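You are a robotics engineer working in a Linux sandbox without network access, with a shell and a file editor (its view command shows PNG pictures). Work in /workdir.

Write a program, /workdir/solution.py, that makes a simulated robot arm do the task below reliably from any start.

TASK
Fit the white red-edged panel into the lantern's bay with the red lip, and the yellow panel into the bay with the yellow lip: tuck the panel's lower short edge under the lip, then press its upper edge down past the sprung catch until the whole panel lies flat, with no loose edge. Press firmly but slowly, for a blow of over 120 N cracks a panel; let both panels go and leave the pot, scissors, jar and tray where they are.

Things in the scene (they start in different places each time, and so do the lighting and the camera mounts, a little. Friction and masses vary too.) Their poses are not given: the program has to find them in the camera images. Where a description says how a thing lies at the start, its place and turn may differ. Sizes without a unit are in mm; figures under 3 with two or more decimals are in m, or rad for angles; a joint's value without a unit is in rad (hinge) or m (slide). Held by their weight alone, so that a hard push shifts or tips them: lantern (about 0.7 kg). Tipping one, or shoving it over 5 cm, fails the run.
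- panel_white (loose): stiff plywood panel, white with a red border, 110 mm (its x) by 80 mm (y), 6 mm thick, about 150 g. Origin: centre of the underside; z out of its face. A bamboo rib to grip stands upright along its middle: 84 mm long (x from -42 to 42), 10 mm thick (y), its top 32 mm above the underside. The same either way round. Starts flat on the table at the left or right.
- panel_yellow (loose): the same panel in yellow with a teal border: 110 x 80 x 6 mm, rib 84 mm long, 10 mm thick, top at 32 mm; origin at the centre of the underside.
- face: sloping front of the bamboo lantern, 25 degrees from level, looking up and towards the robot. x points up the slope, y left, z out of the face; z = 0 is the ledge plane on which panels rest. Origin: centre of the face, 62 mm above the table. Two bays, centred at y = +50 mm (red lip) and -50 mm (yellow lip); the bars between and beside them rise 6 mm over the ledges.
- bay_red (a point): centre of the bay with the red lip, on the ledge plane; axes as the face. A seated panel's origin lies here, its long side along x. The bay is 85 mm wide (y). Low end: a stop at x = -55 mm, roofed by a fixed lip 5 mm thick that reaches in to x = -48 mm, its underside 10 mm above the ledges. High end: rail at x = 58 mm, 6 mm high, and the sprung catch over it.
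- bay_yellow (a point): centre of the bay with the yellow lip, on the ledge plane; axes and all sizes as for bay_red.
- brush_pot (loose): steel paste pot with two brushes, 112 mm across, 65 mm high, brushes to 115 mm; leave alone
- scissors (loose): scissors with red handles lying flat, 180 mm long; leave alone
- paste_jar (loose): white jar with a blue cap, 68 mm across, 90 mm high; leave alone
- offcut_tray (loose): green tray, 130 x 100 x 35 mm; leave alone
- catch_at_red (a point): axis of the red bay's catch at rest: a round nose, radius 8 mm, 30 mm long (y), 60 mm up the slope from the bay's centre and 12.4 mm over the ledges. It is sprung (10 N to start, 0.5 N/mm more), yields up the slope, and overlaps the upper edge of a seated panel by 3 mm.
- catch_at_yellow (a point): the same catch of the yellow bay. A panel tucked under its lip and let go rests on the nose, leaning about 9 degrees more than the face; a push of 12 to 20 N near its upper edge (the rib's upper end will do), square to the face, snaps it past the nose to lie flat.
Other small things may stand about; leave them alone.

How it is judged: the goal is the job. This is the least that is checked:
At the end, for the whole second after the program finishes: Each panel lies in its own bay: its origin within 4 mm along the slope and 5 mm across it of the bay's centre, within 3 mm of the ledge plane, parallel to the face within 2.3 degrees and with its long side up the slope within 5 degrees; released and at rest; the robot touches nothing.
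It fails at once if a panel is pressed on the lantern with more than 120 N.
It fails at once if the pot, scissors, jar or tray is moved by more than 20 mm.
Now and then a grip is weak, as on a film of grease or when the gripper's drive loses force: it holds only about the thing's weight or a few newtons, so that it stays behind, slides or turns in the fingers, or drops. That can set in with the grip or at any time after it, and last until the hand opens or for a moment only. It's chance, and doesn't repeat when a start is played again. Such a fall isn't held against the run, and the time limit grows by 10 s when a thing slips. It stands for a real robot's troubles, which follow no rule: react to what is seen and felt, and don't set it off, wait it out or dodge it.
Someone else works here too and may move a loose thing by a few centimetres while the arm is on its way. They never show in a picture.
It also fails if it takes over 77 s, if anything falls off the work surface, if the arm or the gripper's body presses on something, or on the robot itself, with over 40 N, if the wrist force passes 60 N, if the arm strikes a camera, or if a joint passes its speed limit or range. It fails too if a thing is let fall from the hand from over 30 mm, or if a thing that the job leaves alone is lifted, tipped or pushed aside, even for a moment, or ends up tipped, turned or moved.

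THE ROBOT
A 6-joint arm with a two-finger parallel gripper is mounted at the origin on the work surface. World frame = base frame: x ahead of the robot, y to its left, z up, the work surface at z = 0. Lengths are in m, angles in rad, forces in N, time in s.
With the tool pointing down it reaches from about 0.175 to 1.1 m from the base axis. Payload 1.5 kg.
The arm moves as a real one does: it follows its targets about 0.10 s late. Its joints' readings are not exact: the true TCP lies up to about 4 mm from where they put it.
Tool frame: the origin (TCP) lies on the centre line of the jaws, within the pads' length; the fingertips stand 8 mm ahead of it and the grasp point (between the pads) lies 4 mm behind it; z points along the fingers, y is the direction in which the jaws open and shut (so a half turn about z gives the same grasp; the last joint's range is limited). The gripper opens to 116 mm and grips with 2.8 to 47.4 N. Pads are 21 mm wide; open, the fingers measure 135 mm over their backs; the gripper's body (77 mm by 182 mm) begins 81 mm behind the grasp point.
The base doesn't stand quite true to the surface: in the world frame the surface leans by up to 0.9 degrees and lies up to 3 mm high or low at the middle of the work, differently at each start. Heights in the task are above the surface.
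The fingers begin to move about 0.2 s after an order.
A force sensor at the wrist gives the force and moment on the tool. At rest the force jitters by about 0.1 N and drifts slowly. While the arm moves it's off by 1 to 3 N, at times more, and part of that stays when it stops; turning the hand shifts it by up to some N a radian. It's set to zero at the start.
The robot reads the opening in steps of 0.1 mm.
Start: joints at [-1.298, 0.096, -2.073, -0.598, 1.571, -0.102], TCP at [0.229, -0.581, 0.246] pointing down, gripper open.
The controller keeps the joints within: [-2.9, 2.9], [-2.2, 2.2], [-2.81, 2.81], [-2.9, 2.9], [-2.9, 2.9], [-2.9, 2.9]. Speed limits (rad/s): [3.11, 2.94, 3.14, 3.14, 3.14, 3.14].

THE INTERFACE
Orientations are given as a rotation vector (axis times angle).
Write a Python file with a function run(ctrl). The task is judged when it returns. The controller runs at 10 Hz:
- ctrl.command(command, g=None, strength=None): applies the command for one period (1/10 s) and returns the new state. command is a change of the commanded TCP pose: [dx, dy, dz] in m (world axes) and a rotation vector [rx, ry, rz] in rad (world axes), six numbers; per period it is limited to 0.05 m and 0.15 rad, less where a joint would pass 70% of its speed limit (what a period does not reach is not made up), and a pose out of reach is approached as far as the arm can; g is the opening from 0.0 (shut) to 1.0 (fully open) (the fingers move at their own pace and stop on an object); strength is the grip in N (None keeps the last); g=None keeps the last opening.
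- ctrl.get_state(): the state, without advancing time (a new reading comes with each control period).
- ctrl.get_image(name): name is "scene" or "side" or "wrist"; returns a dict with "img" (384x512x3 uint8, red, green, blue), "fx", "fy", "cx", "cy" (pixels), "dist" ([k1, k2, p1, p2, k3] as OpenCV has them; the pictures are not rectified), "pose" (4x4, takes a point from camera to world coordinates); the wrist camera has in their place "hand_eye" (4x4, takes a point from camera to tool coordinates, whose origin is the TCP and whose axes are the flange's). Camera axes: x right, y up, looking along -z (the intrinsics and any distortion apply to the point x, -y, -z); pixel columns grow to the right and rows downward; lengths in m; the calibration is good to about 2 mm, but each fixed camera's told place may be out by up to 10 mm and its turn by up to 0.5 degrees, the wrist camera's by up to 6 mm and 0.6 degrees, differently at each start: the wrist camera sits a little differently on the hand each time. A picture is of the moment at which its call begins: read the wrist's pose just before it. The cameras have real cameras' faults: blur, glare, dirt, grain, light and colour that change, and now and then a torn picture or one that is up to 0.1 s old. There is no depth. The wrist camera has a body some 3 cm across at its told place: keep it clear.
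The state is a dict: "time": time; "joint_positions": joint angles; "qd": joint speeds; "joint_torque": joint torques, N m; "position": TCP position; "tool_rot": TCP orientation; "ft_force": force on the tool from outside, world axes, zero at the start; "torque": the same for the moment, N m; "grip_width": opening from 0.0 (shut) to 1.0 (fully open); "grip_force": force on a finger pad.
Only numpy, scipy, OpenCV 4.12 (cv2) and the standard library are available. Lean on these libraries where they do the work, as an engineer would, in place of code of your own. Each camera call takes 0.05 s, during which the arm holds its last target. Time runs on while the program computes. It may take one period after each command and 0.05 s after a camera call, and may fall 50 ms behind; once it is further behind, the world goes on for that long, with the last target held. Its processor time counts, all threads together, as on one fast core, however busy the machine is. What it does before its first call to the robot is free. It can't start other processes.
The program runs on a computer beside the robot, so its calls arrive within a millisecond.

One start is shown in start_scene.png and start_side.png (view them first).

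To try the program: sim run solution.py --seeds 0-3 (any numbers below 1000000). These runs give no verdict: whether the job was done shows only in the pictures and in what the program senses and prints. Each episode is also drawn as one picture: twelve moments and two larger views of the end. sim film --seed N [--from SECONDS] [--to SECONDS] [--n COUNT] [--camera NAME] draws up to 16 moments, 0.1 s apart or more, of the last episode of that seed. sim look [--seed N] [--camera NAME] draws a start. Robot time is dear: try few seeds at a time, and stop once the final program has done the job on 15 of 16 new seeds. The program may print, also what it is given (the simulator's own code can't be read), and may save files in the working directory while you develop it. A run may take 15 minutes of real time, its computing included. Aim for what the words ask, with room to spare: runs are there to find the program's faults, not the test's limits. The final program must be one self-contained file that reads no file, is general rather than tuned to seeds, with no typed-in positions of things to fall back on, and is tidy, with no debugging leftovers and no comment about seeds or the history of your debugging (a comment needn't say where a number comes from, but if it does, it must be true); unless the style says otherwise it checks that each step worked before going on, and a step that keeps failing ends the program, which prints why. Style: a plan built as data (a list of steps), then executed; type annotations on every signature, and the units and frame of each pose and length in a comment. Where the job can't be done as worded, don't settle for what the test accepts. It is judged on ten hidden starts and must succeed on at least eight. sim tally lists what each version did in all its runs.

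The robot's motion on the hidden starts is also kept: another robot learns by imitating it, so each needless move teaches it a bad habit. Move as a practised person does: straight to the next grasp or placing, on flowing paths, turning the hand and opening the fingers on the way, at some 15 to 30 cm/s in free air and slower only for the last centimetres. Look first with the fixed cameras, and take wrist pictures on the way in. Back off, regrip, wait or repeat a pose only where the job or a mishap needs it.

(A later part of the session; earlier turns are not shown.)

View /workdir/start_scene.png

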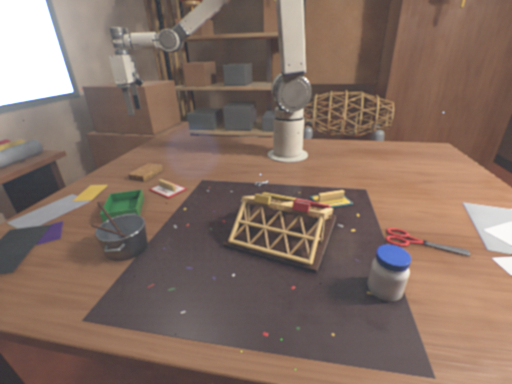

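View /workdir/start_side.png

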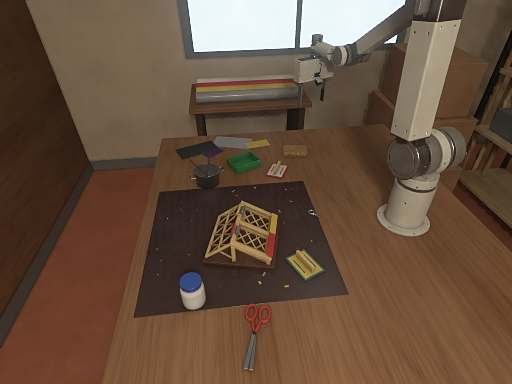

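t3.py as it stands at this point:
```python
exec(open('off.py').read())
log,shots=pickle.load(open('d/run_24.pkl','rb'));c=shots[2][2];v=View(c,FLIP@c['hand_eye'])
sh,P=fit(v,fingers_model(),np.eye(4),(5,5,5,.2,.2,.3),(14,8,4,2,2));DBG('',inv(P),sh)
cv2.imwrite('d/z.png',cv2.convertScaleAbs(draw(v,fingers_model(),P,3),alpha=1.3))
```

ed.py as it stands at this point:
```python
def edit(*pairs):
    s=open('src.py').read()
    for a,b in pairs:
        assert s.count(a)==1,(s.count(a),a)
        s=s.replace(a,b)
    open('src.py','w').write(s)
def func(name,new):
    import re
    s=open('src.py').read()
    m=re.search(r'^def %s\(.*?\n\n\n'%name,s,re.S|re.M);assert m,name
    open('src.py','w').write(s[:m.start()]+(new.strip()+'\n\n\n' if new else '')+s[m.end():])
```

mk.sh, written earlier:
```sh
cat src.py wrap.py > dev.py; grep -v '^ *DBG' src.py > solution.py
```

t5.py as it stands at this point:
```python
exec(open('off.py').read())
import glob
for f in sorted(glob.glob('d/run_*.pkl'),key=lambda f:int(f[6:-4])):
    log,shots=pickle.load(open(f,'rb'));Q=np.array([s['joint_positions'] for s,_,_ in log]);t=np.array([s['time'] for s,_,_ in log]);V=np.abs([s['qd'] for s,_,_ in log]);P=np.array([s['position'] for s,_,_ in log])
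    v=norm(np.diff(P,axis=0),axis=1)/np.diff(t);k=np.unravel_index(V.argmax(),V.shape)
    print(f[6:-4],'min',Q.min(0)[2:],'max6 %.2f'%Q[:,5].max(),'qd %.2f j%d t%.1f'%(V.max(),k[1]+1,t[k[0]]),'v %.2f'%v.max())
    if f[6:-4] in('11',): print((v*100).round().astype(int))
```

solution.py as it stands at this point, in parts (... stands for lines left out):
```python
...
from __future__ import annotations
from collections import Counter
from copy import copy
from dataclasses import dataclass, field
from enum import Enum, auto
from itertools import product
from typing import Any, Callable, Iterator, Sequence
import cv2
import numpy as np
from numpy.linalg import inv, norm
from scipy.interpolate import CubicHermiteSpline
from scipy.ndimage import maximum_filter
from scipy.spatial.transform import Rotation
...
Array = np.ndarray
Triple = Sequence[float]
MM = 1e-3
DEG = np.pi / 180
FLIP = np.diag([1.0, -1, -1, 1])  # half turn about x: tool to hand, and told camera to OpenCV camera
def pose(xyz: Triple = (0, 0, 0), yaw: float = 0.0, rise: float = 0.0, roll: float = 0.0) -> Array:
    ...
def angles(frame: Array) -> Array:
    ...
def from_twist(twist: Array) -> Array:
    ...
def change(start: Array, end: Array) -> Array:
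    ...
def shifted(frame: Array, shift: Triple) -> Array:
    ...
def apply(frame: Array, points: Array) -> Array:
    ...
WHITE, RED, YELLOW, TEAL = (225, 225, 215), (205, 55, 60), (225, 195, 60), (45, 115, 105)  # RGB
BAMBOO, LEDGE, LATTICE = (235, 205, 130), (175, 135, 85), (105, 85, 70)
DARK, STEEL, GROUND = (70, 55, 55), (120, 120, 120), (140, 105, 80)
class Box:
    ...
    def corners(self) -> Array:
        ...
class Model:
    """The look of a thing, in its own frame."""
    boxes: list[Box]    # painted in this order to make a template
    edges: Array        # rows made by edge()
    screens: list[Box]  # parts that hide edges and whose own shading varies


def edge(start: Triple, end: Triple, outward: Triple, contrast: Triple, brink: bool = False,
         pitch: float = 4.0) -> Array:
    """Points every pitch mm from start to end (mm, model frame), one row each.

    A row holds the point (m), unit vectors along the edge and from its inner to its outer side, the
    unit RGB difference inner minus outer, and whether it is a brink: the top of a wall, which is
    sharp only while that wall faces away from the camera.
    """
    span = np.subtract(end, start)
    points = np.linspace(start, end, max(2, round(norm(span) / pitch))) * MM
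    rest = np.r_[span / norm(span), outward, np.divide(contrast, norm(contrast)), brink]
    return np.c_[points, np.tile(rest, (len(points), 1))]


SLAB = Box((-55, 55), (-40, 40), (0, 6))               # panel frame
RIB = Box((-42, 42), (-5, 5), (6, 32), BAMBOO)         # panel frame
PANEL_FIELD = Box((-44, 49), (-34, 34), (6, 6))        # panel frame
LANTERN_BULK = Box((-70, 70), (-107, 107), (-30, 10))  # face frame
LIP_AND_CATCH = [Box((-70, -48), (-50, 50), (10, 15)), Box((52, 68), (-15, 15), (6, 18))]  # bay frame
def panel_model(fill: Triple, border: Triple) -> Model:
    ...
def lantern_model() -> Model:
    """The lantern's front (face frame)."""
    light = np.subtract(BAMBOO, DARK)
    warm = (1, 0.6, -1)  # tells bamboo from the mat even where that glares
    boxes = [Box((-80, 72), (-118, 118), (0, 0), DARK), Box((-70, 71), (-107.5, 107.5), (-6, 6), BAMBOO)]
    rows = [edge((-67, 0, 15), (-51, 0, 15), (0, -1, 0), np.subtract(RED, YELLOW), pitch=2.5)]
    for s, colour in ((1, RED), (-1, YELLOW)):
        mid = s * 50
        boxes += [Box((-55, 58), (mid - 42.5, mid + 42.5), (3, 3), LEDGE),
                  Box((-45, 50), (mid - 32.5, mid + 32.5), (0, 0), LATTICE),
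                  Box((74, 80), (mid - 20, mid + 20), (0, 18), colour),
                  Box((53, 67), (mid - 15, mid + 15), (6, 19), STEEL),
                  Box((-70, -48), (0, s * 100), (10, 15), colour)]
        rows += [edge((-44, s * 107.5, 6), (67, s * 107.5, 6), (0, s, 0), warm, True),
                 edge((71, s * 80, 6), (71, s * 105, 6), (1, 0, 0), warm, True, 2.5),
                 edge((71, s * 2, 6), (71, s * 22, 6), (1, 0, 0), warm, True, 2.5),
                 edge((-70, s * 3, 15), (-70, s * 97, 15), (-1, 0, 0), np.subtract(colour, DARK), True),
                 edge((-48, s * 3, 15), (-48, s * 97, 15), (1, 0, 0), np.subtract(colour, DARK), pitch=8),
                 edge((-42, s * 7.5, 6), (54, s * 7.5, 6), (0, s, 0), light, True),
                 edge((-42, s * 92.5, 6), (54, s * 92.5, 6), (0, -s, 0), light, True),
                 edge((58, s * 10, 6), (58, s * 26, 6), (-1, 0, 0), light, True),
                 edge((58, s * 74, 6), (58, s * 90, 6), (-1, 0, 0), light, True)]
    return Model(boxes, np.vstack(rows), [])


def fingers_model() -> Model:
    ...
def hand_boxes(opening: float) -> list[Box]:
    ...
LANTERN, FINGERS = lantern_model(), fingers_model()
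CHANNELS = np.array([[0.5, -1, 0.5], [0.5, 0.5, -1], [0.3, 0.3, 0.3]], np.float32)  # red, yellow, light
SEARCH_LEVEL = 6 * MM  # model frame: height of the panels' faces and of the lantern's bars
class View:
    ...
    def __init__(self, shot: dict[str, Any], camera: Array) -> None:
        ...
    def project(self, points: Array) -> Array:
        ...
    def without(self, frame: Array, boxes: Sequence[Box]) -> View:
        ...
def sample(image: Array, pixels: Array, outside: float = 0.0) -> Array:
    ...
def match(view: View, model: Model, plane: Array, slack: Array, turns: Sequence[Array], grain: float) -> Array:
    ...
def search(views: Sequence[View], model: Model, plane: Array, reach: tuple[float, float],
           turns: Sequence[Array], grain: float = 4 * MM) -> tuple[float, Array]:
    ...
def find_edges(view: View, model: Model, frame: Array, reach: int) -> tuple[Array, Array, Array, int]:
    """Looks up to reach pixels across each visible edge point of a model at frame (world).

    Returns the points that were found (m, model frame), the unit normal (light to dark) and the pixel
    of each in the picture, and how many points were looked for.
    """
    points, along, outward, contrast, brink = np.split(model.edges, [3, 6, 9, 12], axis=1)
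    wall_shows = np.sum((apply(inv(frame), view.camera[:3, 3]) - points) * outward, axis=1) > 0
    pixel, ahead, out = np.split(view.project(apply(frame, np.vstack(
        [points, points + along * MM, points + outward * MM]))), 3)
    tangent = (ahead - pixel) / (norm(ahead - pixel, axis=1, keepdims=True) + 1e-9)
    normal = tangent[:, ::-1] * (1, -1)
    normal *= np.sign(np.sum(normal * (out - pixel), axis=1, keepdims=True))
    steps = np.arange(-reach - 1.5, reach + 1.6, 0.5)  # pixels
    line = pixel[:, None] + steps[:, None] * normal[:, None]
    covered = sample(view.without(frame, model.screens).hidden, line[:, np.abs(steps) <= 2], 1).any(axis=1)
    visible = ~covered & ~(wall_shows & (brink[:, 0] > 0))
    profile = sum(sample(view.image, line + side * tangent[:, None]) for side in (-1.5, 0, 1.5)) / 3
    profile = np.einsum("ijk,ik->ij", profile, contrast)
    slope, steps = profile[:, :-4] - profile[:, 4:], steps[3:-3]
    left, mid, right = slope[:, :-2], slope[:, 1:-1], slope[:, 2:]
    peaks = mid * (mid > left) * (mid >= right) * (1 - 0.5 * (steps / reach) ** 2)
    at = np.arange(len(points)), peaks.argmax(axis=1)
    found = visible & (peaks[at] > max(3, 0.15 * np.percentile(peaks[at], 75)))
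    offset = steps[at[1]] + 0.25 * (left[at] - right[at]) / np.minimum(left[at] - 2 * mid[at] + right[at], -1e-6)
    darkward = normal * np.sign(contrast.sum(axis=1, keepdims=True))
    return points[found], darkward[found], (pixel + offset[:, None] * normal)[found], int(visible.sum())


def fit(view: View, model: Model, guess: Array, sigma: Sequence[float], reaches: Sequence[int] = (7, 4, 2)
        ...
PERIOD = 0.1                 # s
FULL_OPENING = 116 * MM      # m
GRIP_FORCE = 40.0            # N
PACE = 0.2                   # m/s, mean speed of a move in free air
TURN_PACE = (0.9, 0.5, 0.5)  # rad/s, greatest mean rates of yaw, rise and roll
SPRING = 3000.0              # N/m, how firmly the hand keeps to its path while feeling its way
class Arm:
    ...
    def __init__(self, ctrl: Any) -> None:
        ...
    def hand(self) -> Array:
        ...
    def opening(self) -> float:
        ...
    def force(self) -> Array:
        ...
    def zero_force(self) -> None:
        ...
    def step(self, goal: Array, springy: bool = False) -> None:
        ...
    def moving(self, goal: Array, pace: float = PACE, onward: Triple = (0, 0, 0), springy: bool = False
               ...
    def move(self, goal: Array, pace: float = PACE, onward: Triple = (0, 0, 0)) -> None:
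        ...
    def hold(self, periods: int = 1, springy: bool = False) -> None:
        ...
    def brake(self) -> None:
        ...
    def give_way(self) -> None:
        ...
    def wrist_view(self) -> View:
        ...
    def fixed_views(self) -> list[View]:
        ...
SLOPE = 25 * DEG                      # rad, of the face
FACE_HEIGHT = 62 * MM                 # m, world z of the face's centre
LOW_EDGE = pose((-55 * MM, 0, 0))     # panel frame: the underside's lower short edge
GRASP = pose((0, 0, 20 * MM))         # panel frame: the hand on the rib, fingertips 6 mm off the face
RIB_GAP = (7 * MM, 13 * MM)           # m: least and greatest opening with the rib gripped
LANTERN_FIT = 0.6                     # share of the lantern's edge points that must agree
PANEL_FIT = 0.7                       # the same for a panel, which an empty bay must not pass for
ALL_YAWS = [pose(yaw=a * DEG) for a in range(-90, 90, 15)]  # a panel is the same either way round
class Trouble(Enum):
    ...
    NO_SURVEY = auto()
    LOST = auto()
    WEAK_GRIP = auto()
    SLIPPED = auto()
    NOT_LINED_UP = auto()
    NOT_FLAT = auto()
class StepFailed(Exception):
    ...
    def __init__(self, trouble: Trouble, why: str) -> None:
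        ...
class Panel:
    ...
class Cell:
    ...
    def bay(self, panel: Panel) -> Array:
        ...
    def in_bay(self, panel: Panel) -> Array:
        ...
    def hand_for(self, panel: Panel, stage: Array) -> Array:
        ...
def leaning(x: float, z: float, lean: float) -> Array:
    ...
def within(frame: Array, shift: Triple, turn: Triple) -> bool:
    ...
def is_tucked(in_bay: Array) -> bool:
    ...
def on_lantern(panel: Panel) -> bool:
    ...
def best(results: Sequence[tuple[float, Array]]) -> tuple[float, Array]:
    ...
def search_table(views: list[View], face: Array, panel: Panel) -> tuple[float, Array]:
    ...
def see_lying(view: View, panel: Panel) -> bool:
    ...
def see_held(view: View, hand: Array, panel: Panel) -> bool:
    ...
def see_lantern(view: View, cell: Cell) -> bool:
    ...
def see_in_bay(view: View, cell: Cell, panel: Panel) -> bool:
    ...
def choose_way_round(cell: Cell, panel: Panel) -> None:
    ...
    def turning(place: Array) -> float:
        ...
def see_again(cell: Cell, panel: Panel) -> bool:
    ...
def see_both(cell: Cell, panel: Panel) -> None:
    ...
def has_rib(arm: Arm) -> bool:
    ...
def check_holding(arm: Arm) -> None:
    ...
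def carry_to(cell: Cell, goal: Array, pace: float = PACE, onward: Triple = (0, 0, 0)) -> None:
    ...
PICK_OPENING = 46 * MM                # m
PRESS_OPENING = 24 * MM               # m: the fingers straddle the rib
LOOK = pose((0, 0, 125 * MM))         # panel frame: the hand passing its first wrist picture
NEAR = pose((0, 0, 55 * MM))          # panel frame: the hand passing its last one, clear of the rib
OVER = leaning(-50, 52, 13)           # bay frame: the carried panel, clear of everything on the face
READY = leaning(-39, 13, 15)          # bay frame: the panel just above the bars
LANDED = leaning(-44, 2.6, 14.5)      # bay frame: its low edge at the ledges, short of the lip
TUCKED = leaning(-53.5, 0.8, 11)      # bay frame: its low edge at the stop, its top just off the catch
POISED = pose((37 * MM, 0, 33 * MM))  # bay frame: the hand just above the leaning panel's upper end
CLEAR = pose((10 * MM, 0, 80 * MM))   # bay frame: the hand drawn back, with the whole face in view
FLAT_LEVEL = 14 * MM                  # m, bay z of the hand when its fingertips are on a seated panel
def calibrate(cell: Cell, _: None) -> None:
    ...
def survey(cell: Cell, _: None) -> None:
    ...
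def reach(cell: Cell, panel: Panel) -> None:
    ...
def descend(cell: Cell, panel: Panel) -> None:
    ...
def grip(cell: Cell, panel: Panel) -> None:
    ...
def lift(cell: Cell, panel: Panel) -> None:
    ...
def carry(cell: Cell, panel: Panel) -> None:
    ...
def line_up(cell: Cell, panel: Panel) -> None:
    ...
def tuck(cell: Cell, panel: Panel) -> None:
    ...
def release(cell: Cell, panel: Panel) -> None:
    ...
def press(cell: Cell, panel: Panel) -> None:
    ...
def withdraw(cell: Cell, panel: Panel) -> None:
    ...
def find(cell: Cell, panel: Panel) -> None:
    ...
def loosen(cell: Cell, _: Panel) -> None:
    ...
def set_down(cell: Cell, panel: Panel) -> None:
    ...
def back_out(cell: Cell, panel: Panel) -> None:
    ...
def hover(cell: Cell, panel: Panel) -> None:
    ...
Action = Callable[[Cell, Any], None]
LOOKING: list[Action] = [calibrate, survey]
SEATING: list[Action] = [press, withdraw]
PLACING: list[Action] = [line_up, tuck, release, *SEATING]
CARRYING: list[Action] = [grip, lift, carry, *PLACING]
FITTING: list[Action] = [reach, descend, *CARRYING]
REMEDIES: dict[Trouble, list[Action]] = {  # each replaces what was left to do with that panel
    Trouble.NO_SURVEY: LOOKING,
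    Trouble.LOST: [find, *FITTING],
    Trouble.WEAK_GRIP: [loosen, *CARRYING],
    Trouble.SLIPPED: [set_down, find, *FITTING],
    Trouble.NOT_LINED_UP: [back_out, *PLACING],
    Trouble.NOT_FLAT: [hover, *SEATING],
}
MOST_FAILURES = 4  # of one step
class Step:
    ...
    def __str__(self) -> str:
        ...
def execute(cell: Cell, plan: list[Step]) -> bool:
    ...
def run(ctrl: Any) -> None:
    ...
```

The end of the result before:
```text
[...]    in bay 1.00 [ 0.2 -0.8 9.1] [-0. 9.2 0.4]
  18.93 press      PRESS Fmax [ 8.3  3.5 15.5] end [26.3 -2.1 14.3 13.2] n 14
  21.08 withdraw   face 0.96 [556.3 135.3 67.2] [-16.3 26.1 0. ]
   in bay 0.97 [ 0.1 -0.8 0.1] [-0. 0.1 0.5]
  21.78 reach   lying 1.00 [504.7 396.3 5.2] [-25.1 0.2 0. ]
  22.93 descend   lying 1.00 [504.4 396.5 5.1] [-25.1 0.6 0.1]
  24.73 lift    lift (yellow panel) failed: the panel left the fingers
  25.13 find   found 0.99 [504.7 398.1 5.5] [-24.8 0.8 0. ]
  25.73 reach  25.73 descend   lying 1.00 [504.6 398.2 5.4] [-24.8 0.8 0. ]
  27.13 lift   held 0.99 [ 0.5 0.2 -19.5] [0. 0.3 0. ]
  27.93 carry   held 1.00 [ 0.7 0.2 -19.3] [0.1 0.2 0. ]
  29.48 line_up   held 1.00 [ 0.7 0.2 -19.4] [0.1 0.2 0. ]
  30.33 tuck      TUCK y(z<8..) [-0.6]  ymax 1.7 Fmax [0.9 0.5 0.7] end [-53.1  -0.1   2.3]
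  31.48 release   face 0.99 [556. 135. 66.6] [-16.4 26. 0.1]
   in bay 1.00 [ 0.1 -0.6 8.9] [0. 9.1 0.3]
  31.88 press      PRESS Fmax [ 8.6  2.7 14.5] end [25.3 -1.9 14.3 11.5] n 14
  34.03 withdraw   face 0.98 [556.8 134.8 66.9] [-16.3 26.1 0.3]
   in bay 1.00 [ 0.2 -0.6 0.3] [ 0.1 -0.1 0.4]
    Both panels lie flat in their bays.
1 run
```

```bash
cd /workdir; export OMP_NUM_THREADS=1 OPENBLAS_NUM_THREADS=1; python - <<'E'
s=open('off.py').read()
a=s.index('f.k=2');b=s.index('    def at')
s=s[:a]+"f.k=next(k for k in range(9) if shots[k][0]=='wrist');calibrate(Cell(arm,[]),None)\n"+s[b:]
open('off.py','w').write(s)
E
cat > t3.py <<'E'
exec(open('off.py').read())
arm,at,log,shots=load(24);ims=[]
F=pose((.538,-.0836,.0645),0,26*DEG,.8*DEG)
for t in (6.8,28.05,29.6,32.55):
    v=at(t)
    if t<29: v=v.without(arm.hand@inv(GRASP),[SLAB,RIB])
    if t>20: v=v.without(F@pose((0,.05,0)),[PANEL_FIELD,RIB])
    sh,P=fit(v,LANTERN,F,(10,10,10,.7,.7,3));DBG('',P,sh);ims.append(draw(v,LANTERN,P,2))
cv2.imwrite('d/z.png',np.vstack([np.hstack(ims[:2]),np.hstack(ims[2:])]))
E
python t3.py
```

View /workdir/d/z.png

```text
    mount 1.00 [-4.4 -4.9  1.6] [-0.3 -0.  -0.2]
     0.74 [536.9 -82.7  65.5] [-0.  25.8  0.8]
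     0.68 [537.9 -83.6  64.3] [-0.2 26.   0.8]
     0.62 [538.  -83.6  64.4] [-0.2 26.1  0.9]
     0.66 [538.6 -84.1  64.2] [ 0.2 26.3  0.5]
```

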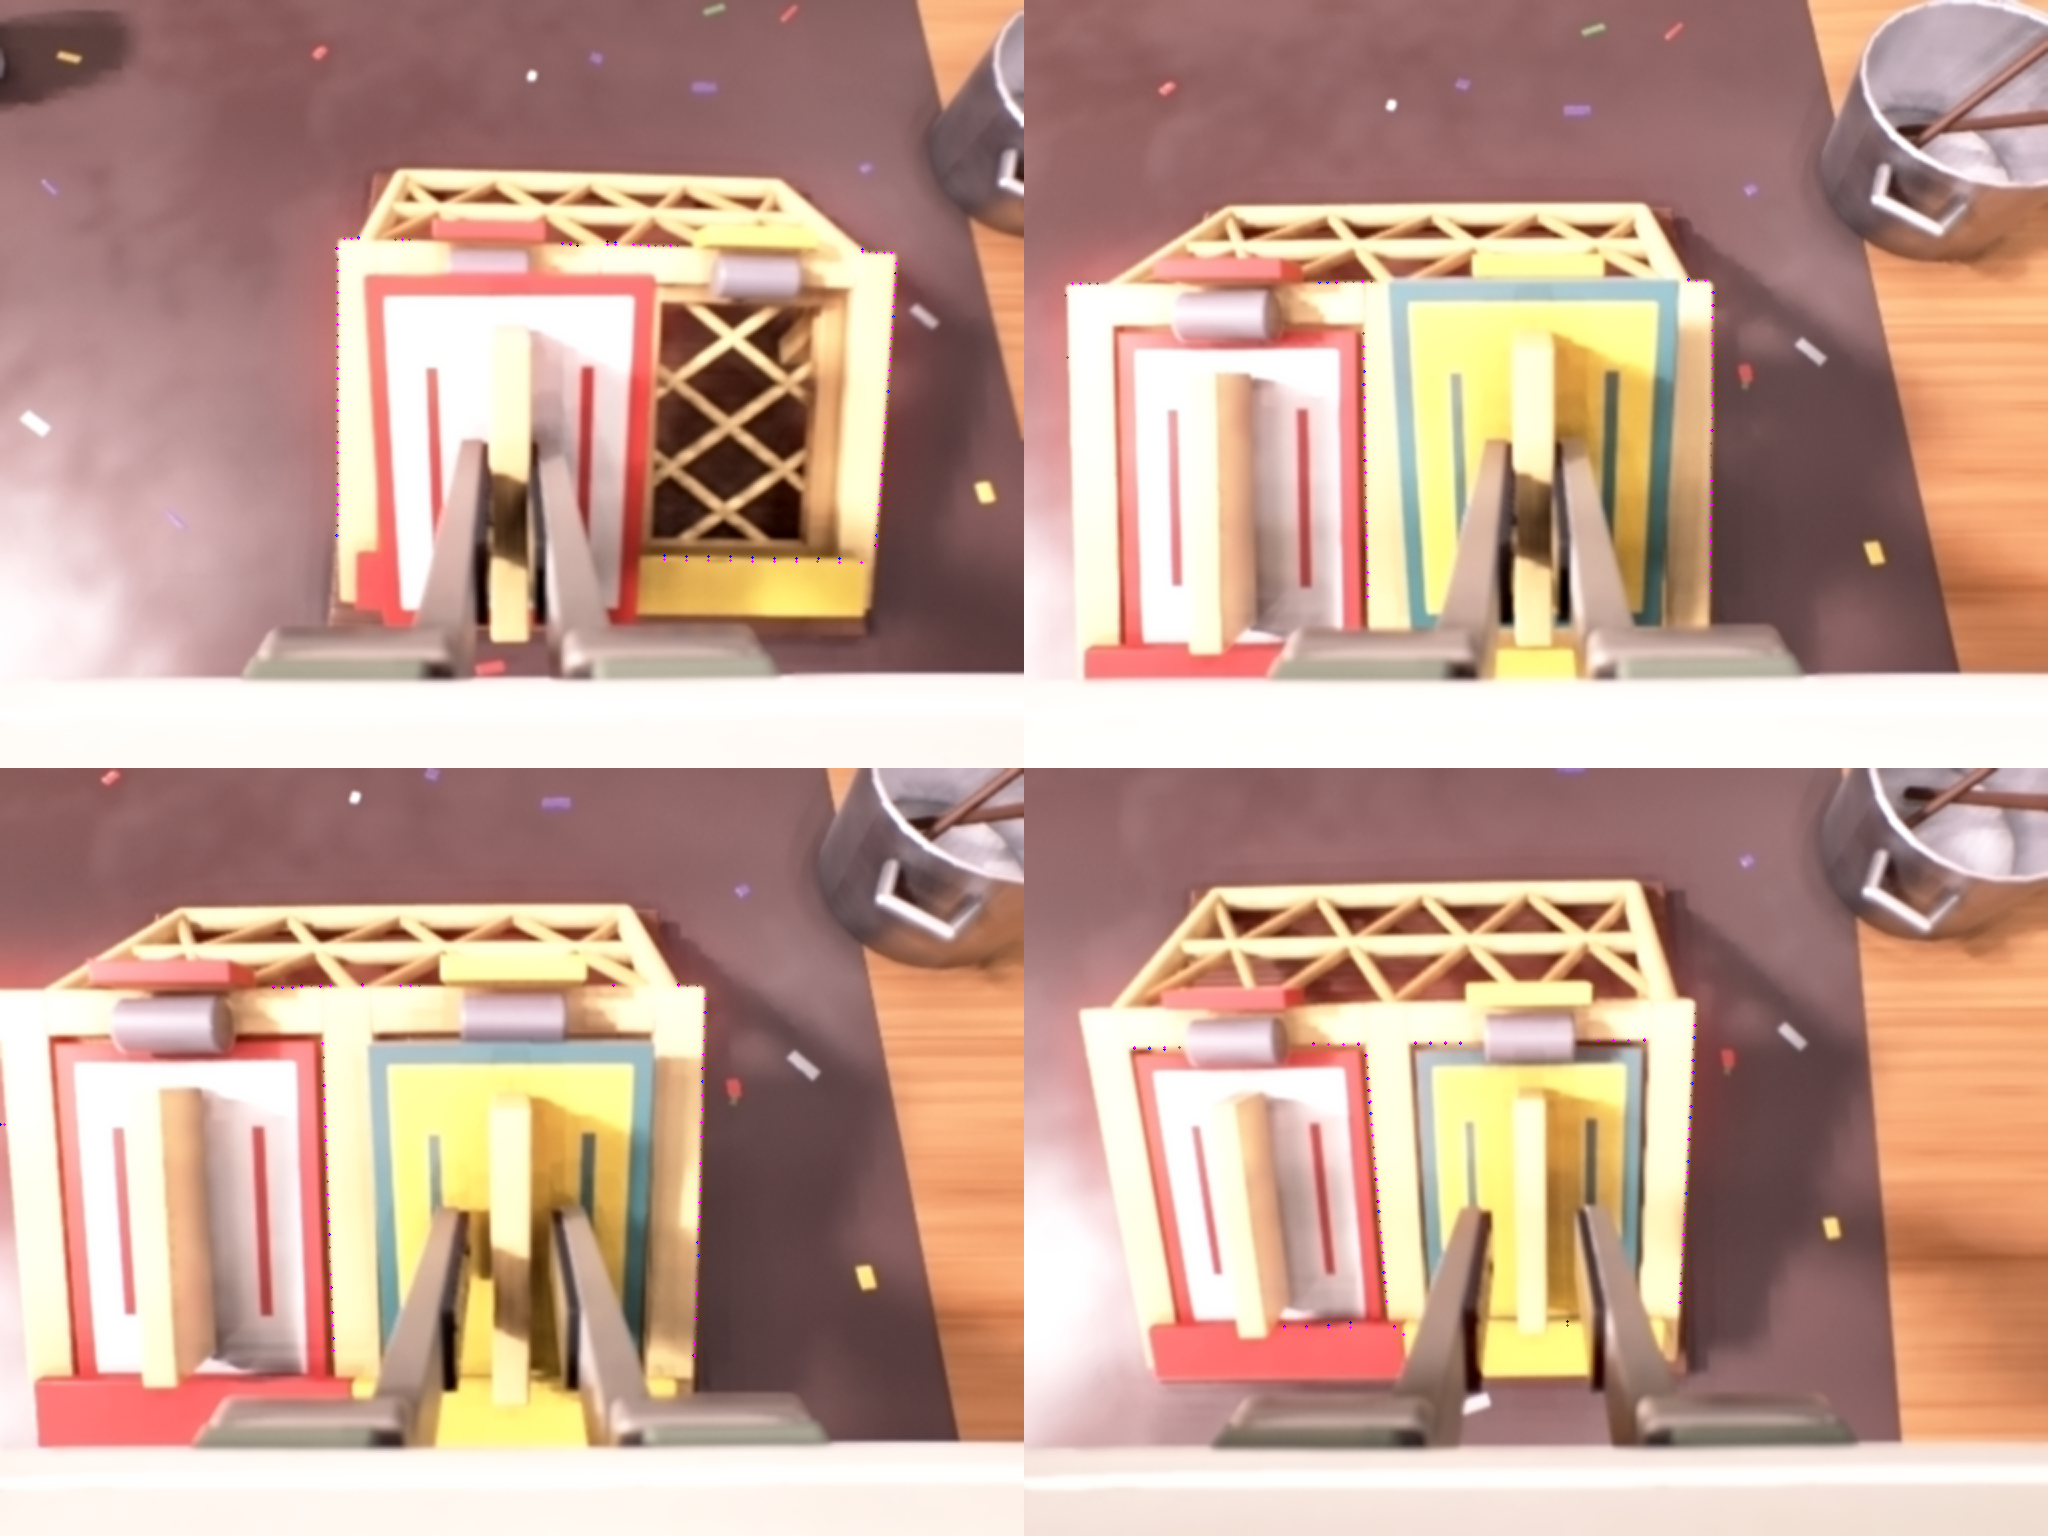

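```bash
cd /workdir; export OMP_NUM_THREADS=1 OPENBLAS_NUM_THREADS=1; cp dev.py dev_old.py; python - <<'E'
from ed import *
func('edge','''
def edge(start: Triple, end: Triple, outward: Triple, contrast: Triple, brink: bool = False,
         pitch: float = 4.0, else_contrast: Triple | None = None) -> Array:
    """Points every pitch mm from start to end (mm, model frame), one row each.

    A row holds the point (m); unit vectors along the edge and from its inner to its outer side; two
    unit RGB differences, inner minus outer, either of which marks the edge; and whether it is a
    brink: the top of a wall, which is sharp only while that wall faces away from the camera.
    """
    span = np.subtract(end, start)
    points = np.linspace(start, end, max(2, round(norm(span) / pitch))) * MM
    first, second = (np.divide(c, norm(c)) for c in (contrast, else_contrast or contrast))
    return np.c_[points, np.tile(np.r_[span / norm(span), outward, first, second, brink], (len(points), 1))]
''')
edit(('(0, s, 0), warm, True)','(0, s, 0), light, True, 4, warm)'),
('(71, s * 105, 6), (1, 0, 0), warm, True, 2.5)','(71, s * 105, 6), (1, 0, 0), light, True, 2.5, warm)'),
('(71, s * 22, 6), (1, 0, 0), warm, True, 2.5)','(71, s * 22, 6), (1, 0, 0), light, True, 2.5, warm)'),
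('warm = (1, 0.6, -1)  # tells bamboo from the mat even where that glares','warm = (1, 0.6, -1)  # tells bamboo from the mat where that glares and is as light'),
('points, along, outward, contrast, brink = np.split(model.edges, [3, 6, 9, 12], axis=1)','points, along, outward, *contrasts, brink = np.split(model.edges, [3, 6, 9, 12, 15], axis=1)'),
('''    profile = np.einsum("ijk,ik->ij", profile, contrast)
    slope, steps = profile[:, :-4] - profile[:, 4:], steps[3:-3]
''','''    slope = np.einsum("ijk,cik->cij", profile[:, :-4] - profile[:, 4:], contrasts).max(axis=0)
    steps = steps[3:-3]
'''),('np.sign(contrast.sum(','np.sign(contrasts[0].sum('))
E
sh mk.sh; cat > t9.py <<'E'
import glob,sys
src=open('off.py').read()
for name in ('dev_old.py','dev.py'):
  exec(src.replace("'dev.py'",repr(name)).replace("f.k=next","survey_shots.append(shots);f.k=next").replace('def load','survey_shots=[]\ndef load'));S=[];D=[];low=[]
  def DBG(n,T,sh):
    if n=='face': last[:]=[sh]
  last=[0]
  for f in glob.glob('d/run_*.pkl'):
    seed=int(f[6:-4])
    if seed in (2,16,17,18,19,20,21,22,23,28): continue
    arm,at,log,shots=load(seed);ps=[Panel('w',PW,.05),Panel('y',PY,-.05)];c=Cell(arm,ps)
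    fx=[View(s[2],s[2]['pose']) for n in('side','scene') for s in shots[:3] if s[0]==n];arm.fixed_views=lambda:fx;survey(c,None)
    for n,s,im in shots:
        if n!='wrist' or s['time']<1 or seed==24 and 8<s['time']<13: continue
        v=at(s['time']);H=inv(c.face)@arm.hand
        if abs(angles(arm.hand)[1])<.3: continue
        p=ps[0] if H[1,3]>0 else ps[1]
        if arm.opening<.013:
            p.held=inv(GRASP);see_held(v,arm.hand,p);see_lantern(v.without(arm.hand@p.held,[SLAB,RIB]),c)
        else:
            see_in_bay(v,c,p);B=c.in_bay(p);flat=H[2,3]>.05;D.append((B[0,3]*1e3,B[2,3]*1e3-(0 if flat else 8.8)));p.seated=flat
        S.append(last[0])
        if last[0]<.74: low.append((seed,round(s['time'],1),round(last[0],2)))
  print(name,len(S),np.percentile(S,[0,2,10,50]),np.mean(D,0),np.std(D,0),np.abs(D).max(0),low)
E
python t9.py
```

```text
dev_old.py 156 [0.62 0.73 0.8  0.91] [0.42 0.62] [0.47 1.26] [2.91 9.61] [(24, 6.8, 0.74), (24, 27.2, 0.73), (24, 28.1, 0.68), (24, 29.6, 0.62), (24, 32.6, 0.66)]
dev.py 156 [0.76 0.79 0.83 0.92] [0.43 0.62] [0.4  1.19] [2.84 9.57] []
```

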